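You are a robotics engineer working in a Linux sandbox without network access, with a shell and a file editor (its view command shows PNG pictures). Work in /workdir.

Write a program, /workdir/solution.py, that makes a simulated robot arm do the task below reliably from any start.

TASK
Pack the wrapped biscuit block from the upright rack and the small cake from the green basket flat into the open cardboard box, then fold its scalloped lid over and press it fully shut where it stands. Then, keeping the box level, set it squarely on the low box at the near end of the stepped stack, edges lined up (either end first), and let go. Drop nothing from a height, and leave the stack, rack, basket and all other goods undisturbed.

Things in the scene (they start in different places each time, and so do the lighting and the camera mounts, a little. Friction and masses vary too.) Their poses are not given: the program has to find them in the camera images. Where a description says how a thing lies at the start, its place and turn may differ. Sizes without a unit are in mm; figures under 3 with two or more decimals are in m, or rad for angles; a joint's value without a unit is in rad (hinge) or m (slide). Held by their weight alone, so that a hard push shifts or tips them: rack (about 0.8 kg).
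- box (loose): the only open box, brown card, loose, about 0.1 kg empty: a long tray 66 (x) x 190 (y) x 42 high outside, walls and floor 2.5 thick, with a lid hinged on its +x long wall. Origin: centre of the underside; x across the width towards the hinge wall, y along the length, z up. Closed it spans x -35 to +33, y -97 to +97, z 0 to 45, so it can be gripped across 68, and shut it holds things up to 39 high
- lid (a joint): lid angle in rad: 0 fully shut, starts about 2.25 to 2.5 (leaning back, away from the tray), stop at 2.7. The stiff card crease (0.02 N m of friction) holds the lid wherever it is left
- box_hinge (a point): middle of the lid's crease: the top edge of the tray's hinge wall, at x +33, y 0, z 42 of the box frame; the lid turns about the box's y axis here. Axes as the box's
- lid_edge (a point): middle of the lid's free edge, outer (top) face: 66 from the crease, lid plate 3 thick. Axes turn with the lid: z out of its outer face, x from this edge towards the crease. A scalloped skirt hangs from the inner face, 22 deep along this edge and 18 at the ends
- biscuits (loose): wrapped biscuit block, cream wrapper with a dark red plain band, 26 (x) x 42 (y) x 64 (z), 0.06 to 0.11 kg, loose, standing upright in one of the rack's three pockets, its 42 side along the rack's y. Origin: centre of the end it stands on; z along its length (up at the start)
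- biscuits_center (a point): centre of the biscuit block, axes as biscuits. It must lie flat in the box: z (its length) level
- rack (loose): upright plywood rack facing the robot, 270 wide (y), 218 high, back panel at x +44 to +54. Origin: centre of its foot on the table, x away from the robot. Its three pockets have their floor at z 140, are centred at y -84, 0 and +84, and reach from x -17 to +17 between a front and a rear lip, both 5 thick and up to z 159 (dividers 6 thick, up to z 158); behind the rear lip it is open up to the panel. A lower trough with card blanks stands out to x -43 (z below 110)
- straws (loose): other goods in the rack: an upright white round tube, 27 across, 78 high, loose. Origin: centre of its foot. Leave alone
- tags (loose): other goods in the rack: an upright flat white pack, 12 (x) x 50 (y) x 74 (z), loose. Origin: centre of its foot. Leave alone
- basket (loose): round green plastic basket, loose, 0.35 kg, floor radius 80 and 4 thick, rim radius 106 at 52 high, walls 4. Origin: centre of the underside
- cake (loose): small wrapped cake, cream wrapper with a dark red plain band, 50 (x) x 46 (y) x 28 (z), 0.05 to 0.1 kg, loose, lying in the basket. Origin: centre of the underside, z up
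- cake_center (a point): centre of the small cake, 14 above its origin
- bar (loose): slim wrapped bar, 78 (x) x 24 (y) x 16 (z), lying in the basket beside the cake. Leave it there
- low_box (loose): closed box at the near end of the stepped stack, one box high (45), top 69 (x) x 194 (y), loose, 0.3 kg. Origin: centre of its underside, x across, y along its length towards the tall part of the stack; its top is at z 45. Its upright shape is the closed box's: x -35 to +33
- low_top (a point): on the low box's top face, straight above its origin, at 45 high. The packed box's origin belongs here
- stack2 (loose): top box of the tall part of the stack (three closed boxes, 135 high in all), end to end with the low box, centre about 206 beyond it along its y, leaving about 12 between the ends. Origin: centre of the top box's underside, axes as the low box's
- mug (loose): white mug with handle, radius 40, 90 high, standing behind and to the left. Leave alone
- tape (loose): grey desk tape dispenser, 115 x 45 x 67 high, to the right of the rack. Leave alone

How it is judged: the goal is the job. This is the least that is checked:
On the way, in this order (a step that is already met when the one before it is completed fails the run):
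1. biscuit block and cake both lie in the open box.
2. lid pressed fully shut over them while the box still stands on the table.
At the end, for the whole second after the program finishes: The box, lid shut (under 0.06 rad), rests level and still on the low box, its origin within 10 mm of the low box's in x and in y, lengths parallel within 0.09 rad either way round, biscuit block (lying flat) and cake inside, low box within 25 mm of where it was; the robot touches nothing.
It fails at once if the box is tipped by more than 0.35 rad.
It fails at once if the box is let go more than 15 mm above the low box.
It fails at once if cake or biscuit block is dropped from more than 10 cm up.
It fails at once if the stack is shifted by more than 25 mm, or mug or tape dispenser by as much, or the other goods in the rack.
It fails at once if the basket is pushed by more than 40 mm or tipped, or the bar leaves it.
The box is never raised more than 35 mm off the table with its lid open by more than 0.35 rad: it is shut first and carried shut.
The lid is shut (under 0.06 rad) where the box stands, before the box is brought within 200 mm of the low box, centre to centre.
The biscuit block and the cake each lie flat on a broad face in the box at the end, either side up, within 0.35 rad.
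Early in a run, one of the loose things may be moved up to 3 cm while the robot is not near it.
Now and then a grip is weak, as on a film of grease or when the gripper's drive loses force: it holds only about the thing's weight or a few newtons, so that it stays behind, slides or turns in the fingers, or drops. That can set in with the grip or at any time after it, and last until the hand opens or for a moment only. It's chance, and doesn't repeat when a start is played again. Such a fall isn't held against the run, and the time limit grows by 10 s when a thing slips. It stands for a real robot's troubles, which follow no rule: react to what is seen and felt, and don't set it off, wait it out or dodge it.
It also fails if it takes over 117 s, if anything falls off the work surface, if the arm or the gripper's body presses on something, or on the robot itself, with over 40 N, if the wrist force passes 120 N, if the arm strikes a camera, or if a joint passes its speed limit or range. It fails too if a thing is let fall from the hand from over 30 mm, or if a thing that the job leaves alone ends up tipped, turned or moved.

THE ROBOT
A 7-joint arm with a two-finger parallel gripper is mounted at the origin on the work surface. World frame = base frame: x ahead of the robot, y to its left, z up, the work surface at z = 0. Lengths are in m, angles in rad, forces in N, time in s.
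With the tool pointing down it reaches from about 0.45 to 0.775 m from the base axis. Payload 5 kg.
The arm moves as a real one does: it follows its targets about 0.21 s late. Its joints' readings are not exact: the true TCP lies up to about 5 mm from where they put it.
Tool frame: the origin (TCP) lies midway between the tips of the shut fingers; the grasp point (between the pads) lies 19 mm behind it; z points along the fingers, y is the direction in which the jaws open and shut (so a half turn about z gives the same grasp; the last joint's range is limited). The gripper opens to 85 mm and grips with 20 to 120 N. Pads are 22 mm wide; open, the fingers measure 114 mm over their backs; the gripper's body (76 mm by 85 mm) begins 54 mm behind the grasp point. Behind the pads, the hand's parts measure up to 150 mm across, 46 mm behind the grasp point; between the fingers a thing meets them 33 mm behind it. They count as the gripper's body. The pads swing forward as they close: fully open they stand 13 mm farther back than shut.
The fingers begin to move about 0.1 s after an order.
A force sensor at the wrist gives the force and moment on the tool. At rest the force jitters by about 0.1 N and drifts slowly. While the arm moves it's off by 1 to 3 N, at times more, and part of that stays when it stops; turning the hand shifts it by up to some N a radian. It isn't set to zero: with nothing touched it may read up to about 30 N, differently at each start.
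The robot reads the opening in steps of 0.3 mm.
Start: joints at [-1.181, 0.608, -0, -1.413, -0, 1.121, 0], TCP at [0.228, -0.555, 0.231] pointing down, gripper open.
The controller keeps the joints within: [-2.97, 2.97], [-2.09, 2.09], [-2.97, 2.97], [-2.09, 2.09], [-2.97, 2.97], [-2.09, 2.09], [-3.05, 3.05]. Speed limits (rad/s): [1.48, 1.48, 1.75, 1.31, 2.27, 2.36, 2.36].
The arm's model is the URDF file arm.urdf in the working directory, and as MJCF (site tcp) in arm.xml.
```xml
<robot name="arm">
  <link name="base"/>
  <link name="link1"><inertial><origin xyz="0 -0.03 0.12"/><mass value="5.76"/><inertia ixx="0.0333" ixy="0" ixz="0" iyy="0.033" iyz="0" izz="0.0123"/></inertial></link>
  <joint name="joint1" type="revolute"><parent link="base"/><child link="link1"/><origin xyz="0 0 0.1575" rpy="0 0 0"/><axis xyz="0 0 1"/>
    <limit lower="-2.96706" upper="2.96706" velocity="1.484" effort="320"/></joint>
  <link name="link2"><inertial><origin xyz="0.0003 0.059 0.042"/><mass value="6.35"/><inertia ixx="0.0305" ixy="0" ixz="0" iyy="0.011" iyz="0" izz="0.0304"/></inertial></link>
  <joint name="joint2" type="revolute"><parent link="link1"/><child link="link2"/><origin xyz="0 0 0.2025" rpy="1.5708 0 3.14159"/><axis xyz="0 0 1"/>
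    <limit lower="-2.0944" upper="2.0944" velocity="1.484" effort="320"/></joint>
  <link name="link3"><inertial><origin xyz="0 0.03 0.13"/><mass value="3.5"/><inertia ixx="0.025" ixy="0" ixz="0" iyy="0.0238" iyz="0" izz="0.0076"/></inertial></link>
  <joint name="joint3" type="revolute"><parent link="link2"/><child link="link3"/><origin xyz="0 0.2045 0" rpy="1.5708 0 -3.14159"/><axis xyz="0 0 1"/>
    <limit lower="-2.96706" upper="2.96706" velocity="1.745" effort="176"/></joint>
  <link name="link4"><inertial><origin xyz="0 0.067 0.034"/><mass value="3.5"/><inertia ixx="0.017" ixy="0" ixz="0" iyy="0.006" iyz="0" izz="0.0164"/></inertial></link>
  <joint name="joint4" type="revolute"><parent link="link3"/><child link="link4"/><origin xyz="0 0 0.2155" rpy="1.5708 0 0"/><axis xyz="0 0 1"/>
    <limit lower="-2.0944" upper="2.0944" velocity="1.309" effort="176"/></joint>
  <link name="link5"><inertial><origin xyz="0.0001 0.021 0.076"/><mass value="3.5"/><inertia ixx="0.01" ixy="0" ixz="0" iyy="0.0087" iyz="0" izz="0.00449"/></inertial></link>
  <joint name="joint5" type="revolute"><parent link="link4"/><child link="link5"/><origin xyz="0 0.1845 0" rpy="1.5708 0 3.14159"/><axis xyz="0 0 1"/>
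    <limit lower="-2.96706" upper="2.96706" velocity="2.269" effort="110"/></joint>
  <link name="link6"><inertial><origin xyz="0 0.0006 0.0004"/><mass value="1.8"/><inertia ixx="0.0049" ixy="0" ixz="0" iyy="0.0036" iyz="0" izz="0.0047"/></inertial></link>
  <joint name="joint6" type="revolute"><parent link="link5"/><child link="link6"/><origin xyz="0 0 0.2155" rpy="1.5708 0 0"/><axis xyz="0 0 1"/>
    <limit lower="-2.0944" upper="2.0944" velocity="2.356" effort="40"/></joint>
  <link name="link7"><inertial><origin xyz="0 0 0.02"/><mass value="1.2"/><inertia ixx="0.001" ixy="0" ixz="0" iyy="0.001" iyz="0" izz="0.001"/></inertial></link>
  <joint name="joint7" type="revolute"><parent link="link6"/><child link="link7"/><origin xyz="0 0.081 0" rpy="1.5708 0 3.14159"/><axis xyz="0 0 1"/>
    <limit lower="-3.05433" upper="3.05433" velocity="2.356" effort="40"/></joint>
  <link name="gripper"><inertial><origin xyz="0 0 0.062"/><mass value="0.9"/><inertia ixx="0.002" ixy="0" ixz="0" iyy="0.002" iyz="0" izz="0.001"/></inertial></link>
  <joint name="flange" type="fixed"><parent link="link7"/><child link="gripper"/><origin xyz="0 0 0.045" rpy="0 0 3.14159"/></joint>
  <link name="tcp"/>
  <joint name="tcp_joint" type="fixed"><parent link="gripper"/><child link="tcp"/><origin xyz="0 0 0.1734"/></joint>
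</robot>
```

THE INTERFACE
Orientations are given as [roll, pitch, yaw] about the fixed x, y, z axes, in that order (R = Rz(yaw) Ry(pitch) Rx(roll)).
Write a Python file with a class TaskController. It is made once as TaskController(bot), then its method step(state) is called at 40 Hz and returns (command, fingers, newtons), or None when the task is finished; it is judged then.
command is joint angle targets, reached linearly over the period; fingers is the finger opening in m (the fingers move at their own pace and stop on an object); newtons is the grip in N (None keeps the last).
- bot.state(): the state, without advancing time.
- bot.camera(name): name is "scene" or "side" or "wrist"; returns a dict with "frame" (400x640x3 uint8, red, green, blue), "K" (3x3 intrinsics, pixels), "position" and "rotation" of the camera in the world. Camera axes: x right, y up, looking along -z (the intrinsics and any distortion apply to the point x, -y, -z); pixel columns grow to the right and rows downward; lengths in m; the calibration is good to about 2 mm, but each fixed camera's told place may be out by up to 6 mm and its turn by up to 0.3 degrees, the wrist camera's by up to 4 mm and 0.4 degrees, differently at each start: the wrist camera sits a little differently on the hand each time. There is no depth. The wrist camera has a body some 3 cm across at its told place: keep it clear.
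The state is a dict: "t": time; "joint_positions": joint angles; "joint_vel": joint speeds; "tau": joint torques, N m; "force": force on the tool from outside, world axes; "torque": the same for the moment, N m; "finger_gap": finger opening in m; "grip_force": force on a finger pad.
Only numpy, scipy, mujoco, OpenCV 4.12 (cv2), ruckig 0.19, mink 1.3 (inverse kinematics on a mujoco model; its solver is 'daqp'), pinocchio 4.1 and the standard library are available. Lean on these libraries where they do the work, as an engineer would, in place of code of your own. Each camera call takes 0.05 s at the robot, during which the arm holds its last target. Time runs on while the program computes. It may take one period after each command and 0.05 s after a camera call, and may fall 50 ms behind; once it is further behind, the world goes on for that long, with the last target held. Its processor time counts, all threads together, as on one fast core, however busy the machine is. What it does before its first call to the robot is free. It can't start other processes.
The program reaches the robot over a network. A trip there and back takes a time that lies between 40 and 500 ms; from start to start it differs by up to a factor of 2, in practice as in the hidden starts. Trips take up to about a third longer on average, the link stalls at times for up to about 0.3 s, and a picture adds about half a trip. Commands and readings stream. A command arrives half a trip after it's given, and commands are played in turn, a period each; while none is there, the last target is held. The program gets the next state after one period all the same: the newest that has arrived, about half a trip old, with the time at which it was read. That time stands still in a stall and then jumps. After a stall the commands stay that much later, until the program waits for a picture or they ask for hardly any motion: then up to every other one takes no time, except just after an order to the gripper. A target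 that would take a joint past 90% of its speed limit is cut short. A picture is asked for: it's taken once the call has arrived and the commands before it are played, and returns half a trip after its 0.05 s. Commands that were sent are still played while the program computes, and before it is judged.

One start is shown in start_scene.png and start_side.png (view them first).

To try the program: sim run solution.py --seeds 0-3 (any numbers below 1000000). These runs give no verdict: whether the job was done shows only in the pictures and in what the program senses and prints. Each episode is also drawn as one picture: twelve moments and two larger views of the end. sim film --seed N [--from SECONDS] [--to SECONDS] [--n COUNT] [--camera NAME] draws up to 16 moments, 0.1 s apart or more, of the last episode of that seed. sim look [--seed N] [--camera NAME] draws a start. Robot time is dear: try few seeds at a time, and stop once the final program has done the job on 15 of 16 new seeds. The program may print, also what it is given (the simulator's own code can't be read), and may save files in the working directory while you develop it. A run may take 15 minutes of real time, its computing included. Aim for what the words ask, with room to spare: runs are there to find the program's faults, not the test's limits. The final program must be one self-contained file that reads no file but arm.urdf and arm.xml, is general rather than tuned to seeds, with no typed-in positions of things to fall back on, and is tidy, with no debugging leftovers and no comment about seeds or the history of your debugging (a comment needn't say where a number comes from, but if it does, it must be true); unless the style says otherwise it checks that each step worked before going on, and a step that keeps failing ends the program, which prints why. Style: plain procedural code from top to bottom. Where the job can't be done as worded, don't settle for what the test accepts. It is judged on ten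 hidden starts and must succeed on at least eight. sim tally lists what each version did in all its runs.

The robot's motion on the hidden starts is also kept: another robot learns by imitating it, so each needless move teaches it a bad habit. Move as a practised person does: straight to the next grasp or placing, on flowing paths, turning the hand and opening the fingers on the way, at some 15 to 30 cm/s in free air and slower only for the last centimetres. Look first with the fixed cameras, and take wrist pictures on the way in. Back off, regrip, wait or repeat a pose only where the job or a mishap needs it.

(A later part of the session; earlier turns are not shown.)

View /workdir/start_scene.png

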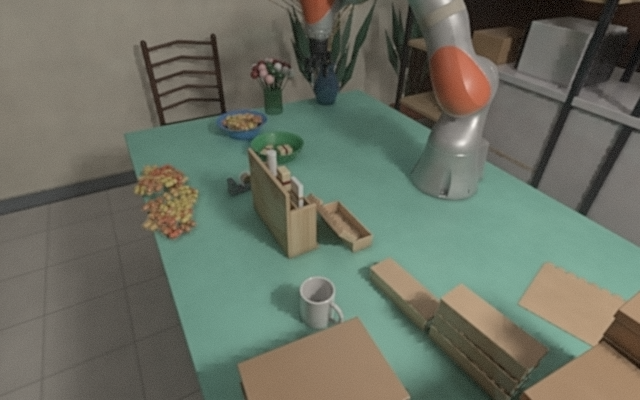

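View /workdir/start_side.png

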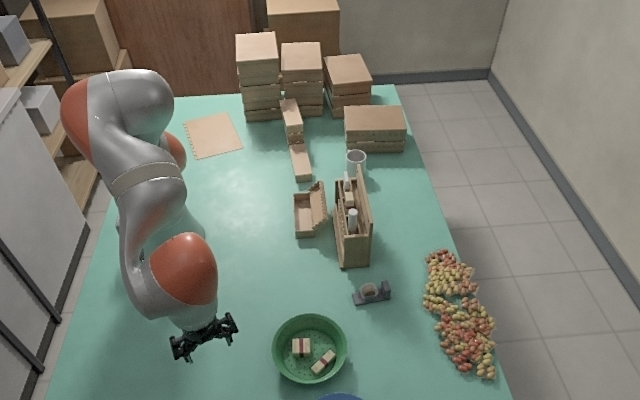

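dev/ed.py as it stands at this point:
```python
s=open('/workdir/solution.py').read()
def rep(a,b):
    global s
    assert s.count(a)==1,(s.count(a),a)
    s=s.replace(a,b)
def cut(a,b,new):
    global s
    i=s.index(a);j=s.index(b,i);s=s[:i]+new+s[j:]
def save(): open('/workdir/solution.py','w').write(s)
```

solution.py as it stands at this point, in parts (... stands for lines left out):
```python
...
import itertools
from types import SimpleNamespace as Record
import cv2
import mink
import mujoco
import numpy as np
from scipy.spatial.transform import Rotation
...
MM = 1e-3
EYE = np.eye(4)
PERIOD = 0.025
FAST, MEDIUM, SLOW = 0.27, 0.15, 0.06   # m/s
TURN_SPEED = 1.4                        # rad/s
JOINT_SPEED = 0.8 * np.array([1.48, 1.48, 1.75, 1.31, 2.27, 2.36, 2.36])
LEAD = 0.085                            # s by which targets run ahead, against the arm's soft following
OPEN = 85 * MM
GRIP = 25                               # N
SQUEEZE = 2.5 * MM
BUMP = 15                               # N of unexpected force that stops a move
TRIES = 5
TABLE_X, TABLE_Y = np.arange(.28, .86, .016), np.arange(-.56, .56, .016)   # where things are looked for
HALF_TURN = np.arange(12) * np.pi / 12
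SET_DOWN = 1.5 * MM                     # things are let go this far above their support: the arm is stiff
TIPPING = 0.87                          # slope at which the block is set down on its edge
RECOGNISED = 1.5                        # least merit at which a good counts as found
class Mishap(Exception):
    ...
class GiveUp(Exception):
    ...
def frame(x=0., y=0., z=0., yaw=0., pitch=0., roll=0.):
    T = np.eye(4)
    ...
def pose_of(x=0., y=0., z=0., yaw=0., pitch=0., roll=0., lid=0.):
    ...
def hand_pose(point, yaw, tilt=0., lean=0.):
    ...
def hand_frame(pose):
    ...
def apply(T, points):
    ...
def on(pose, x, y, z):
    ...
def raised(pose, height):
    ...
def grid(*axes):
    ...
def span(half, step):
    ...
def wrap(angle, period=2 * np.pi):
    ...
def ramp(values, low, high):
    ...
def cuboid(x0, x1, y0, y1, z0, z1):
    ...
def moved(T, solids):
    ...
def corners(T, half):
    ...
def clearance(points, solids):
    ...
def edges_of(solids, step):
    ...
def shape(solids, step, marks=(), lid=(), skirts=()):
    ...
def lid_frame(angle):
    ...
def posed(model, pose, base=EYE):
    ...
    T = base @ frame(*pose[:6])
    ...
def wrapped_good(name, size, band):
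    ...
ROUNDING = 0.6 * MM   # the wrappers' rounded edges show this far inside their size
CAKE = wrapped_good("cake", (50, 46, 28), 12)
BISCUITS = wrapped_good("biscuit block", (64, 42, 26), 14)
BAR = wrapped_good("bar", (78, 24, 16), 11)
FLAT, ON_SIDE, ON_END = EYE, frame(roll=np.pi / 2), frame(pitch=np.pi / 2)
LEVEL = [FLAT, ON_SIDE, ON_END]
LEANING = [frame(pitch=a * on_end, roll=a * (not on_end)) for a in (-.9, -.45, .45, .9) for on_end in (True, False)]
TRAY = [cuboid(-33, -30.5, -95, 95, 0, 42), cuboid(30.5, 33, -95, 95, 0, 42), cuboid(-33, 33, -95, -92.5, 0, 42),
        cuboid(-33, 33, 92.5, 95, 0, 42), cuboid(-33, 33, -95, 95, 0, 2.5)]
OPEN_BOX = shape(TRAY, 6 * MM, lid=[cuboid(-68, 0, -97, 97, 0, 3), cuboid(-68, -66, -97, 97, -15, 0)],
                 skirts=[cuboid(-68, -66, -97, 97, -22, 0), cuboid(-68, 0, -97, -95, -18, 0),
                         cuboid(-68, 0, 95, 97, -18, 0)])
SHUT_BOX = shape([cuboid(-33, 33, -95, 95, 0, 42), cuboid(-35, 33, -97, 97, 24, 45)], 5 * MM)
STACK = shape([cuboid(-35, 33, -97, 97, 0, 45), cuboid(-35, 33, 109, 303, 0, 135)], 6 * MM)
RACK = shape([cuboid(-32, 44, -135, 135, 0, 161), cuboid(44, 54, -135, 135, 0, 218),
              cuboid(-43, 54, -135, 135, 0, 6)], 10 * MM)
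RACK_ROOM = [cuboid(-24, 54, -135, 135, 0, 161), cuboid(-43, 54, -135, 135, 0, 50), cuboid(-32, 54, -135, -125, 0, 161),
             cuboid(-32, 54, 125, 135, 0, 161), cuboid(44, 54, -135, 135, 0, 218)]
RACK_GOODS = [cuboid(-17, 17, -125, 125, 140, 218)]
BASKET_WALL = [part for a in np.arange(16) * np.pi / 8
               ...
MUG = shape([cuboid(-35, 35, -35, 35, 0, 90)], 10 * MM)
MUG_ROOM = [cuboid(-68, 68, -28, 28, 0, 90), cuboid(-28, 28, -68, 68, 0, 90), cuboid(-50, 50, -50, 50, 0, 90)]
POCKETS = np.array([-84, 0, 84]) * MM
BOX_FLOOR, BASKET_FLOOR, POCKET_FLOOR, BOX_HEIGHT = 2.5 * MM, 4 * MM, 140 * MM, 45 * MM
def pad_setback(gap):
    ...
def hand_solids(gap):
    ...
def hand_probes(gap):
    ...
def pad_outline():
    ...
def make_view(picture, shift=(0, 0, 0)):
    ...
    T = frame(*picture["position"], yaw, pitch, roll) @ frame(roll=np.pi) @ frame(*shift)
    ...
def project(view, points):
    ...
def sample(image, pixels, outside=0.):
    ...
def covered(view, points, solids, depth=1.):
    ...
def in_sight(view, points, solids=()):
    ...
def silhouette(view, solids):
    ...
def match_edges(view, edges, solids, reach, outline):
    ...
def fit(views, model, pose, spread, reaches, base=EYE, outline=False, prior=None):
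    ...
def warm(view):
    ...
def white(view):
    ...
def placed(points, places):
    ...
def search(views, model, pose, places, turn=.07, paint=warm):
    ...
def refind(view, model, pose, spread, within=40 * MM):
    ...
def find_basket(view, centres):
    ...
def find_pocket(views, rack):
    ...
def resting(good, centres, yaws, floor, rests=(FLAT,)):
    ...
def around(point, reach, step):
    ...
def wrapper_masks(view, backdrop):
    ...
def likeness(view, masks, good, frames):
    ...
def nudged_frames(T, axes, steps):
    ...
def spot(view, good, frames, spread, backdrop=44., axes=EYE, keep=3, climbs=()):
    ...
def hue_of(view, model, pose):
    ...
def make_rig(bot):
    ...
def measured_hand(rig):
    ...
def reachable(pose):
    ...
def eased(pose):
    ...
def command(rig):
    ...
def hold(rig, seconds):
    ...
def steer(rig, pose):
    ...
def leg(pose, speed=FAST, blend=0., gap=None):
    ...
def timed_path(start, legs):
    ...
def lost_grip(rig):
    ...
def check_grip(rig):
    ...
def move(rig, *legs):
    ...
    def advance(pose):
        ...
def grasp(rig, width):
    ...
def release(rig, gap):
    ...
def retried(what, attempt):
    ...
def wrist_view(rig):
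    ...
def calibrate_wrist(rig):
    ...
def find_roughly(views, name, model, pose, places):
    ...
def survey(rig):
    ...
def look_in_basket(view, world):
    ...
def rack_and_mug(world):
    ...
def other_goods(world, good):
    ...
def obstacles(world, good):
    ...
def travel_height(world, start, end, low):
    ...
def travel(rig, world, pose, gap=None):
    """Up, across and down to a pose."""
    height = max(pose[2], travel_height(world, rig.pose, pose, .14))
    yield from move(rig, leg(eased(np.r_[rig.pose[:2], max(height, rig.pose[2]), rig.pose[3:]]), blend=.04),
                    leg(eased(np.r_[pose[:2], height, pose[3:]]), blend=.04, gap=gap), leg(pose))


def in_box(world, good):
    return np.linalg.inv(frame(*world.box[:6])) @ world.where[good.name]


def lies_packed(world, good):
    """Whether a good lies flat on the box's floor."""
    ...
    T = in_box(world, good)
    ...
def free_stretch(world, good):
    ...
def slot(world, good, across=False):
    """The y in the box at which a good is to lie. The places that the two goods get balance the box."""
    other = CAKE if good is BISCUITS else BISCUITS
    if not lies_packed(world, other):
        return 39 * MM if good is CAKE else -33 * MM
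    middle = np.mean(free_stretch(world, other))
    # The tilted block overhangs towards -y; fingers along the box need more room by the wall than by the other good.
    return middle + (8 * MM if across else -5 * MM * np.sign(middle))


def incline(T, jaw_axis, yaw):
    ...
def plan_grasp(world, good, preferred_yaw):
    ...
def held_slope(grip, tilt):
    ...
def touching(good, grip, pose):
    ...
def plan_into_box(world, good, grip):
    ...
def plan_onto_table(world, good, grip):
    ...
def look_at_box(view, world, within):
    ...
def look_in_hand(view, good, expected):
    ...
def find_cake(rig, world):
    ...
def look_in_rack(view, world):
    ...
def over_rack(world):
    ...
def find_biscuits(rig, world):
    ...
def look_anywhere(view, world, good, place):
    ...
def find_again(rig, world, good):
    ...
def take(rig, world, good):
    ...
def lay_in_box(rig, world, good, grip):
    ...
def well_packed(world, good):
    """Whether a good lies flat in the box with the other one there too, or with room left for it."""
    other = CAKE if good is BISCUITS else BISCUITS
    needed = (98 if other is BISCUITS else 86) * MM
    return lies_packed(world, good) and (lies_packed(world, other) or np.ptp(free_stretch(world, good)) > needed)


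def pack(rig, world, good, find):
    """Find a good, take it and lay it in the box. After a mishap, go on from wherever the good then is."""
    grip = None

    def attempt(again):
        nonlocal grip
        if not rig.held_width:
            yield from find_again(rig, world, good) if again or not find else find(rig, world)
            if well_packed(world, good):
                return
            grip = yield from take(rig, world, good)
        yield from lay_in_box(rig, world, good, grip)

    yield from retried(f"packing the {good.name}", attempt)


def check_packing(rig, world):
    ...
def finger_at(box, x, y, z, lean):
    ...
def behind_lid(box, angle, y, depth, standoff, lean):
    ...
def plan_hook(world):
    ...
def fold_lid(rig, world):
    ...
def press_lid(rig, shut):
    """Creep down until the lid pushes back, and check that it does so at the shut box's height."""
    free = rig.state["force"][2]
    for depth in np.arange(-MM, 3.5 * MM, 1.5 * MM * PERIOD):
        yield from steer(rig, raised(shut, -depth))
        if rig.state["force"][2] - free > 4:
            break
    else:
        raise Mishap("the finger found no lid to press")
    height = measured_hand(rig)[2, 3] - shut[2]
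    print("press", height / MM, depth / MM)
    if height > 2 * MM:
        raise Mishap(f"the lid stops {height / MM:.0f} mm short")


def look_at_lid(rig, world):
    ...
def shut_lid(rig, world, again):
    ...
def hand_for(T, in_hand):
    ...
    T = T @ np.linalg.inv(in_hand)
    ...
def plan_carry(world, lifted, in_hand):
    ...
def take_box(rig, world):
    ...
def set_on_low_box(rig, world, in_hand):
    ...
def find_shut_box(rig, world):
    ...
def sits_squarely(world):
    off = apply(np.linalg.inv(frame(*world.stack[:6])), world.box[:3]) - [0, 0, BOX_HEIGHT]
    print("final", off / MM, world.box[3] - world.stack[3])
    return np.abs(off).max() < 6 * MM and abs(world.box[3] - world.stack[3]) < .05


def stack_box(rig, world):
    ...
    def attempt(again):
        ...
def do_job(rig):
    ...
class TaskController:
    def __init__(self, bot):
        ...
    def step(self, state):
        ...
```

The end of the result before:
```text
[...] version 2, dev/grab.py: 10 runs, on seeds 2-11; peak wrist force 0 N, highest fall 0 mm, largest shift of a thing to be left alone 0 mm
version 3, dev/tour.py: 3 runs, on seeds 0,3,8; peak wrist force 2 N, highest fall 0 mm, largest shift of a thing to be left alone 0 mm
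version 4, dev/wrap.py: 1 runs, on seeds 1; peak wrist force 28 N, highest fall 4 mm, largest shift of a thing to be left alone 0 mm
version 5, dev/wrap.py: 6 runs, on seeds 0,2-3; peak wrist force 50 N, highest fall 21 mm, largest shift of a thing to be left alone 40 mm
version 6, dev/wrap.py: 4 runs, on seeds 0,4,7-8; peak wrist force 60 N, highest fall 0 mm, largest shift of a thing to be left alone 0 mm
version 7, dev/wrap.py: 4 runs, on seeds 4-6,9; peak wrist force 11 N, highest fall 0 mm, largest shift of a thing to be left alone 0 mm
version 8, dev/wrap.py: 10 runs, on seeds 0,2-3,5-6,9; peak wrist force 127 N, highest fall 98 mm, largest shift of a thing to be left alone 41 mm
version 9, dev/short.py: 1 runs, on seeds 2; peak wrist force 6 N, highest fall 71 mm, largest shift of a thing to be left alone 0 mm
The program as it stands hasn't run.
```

```bash
cd /workdir; cp solution.py dev/sol_v8.py; cat > /tmp/e.py <<'EOF'
import sys;sys.path.insert(0,'dev');from ed import *
import ed
rep('''    print("press", height / MM, depth / MM)\n''','')
rep('''    print("final", off / MM, world.box[3] - world.stack[3])\n''','')
rep('''def pack(rig, world, good, find):
    """Find a good, take it and lay it in the box. After a mishap, go on from wherever the good then is."""
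''','''def stands_across_box(world, good):
    """Whether a good has fallen into the box on edge and crosswise, where no grip could lay it flat."""
    T = in_box(world, good)
    return abs(T[1, 2]) > .9 and T[2, 3] < 30 * MM and abs(T[0, 3]) < 15 * MM and abs(T[1, 3]) < 85 * MM


def topple(rig, world, good):
    """Roll a good that stands across the box over its lower edge with one fingertip, towards the larger room."""
    T, other = in_box(world, good), partner(good)
    ahead = np.sign((np.mean(free_stretch(world, other)) if lies_packed(world, other) else 0) - T[1, 3])
    thickness, height = 2 * good.half[2], np.abs(T[2, :3]) @ good.half * 2 - 5 * MM
    poses = []
    for angle, standoff in (0, 6 * MM), *((a, 0) for a in np.linspace(0, .75, 6)):
        _, y, z = apply(frame(roll=-angle), [0, -thickness - standoff, height])
        y = T[1, 3] + ahead * (thickness / 2 + y + OPEN / 2)
        poses.append(hand_pose(on(world.box, T[0, 3], y, BOX_FLOOR + z - pad_setback(OPEN)), world.box[3]))
    yield from travel(rig, world, raised(poses[0], .02), OPEN)
    yield from move(rig, *(leg(pose, SLOW) for pose in poses))


def pack(rig, world, good, find):
    """Find a good, take it and lay it in the box. After a mishap, go on from wherever the good then is."""
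''')
rep('''            if well_packed(world, good):
                return
''','''            if stands_across_box(world, good):
                yield from topple(rig, world, good)
                yield from find_again(rig, world, good)
            if well_packed(world, good):
                return
''')
rep('''def in_box(world, good):''','''def partner(good):
    return CAKE if good is BISCUITS else BISCUITS


def in_box(world, good):''')
ed.s=ed.s.replace("    other = CAKE if good is BISCUITS else BISCUITS\n","    other = partner(good)\n")
save()
EOF
python /tmp/e.py; grep -n "partner" solution.py; awk 'length>120{print FILENAME":"NR": "length}' solution.py; python -m pyflakes solution.py 2>&1 | head; cat data/last.txt | head -40; git -C /workdir log 2>/dev/null | head -3; grep -n INJECT data/last.txt; cat dev/rp.py
```

```text
741:def partner(good):
765:    other = partner(good)
1037:    other = partner(good)
1050:    T, other = in_box(world, good), partner(good)
solution.py:220: 124
solution.py:342: 123
solution.py:379: 125
solution.py:400: 128
solution.py:481: 123
solution.py:558: 126
solution.py:679: 124
solution.py:801: 123
solution.py:804: 125
solution.py:840: 127
solution.py:938: 121
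solution.py:1032: 125
solution.py:1089: 130
solution.py:1132: 121
solution.py:1192: 122
seed 0: ran (13.62 s, 2.21 s of it while the program computed)
  peaks (forces smoothed over 0.04 s; joint_speed as a share of its limit): {'wrist_N': 5.03, 'joint_speed': 0.37}
  printed:
      3.2 cake [ 495.6 -423.3   18. ] up [0. 0. 1.] merit 2.86
       INJECT 6.3 [ 506. -232.  140.]
    While packing the cake: it slipped from the fingers.
      8.3 OPEN_BOX [ 517.9 -140.     0.5] [-0.104  0.     0.     2.451] 0.97
      8.3 cake [ 515.7 -157.1   27.2] up [ 0.    1.   -0.01] merit 2.53
      8.3 cake [ 510.3 -147.6   38.3] up [-0.41 -0.05  0.91] merit 1.80
      8.3 cake [ 510.7 -157.6   44.2] up [-0.38  0.92 -0.03] merit 2.81
    While packing the cake: the fingers can't get at it.
      9.4 OPEN_BOX [ 517.8 -139.9    0.4] [-0.104  0.     0.     2.45 ] 0.98
      9.4 cake [ 515.  -156.9   24.8] up [-0.01  1.    0.01] merit 2.67
      9.4 cake [ 510.3 -165.2   41. ] up [-0.39  0.02  0.92] merit 1.84
      9.4 cake [ 513.9 -158.1   43.3] up [-0.16  0.99  0.06] merit 2.58
    While packing the cake: the fingers can't get at it.
     10.6 OPEN_BOX [ 517.8 -139.9    0.4] [-0.104  0.     0.     2.449] 0.98
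     10.6 cake [ 514.8 -157.    25. ] up [-0.01  1.    0.01] merit 2.54
     10.6 cake [ 507.8 -165.1   35. ] up [-0.39  0.01  0.92] merit 1.66
     10.6 cake [ 508.2 -156.1   43.4] up [-0.48  0.88 -0.01] merit 2.54
    While packing the cake: the fingers can't get at it.
     11.8 OPEN_BOX [ 517.8 -140.     0.4] [-0.104  0.     0.     2.449] 0.97
     11.8 cake [ 514.9 -157.    25.2] up [-0.01  1.    0.  ] merit 2.49
     11.8 cake [ 506.9 -165.    32.8] up [-0.54  0.01  0.84] merit 1.62
     11.8 cake [ 512.6 -157.    38.3] up [-0.96  0.28 -0.01] merit 2.45
    While packing the cake: the fingers can't get at it.
    Stopped: packing the cake failed 5 times.
    id 1a63
seed 2: ran (40.42 s, 1.32 s of it while the program computed)
  peaks (forces smoothed over 0.04 s; joint_speed as a share of its limit): {'wrist_N': 11.27, 'joint_speed': 0.64}
  printed:
      3.2 cake [ 376.  -389.1   18. ] up [0. 0. 1.] merit 2.79
       INJECT 5.8667 [ 419. -321.  142.]
    While packing the cake: it slipped from the fingers.
      8.1 OPEN_BOX [ 561.1 -128.8    0. ] [-0.391  0.     0.     2.37 ] 0.52
      8.1 cake [ 408.1 -365.    16.3] up [-0.    0.01  1.  ] merit 2.24
      8.1 cake [ 413.7 -359.4   28.2] up [0.37 0.12 0.92] merit 2.77
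      8.1 cake [ 414.8 -358.5   31.2] up [0.38 0.13 0.92] merit 2.75
       in hand d [-1.9 -0.1  3.2] turn [-0.    -0.018 -0.001]
     15.2 OPEN_BOX [ 559.  -126.5    0.1] [-0.392  0.     0.     2.382] 0.82
5:       INJECT 6.3 [ 506. -232.  140.]
33:       INJECT 5.8667 [ 419. -321.  142.]
67:       INJECT 16.35 [ 569. -184.  106.]
95:       INJECT 15.4417 [491.  -2. 165.]
130:       INJECT 27.3833 [501.  81.  71.]
161:       INJECT 28.7583 [512. 391.  68.]
from util import *
import solution as S
from solution import *
np.set_printoptions(suppress=True,linewidth=200)
def load(k):
    P,log,sh,mo=pickle.load(open(f'data/r_{k}.pkl','rb'))
    def V(i):
        return wrist_view(Record(bot=Record(camera=lambda n:P[i]['pic'],state=lambda:{'force':0}),shift=sh,mount=mo,held_width=0,gap=P[i]['gap'],state={'force':0}))
    W=lambda: survey(Record(bot=Record(camera={'side':P[1]['pic'],'scene':P[2]['pic']}.get)))
    return P,V,W
def gm(good,T): return (shape([(T,good.half)],3.5*MM,marks=[(T,np.array([good.band,*good.half[1:]]))]),pose_of())
G={'cake':CAKE,'biscuit block':BISCUITS}
```

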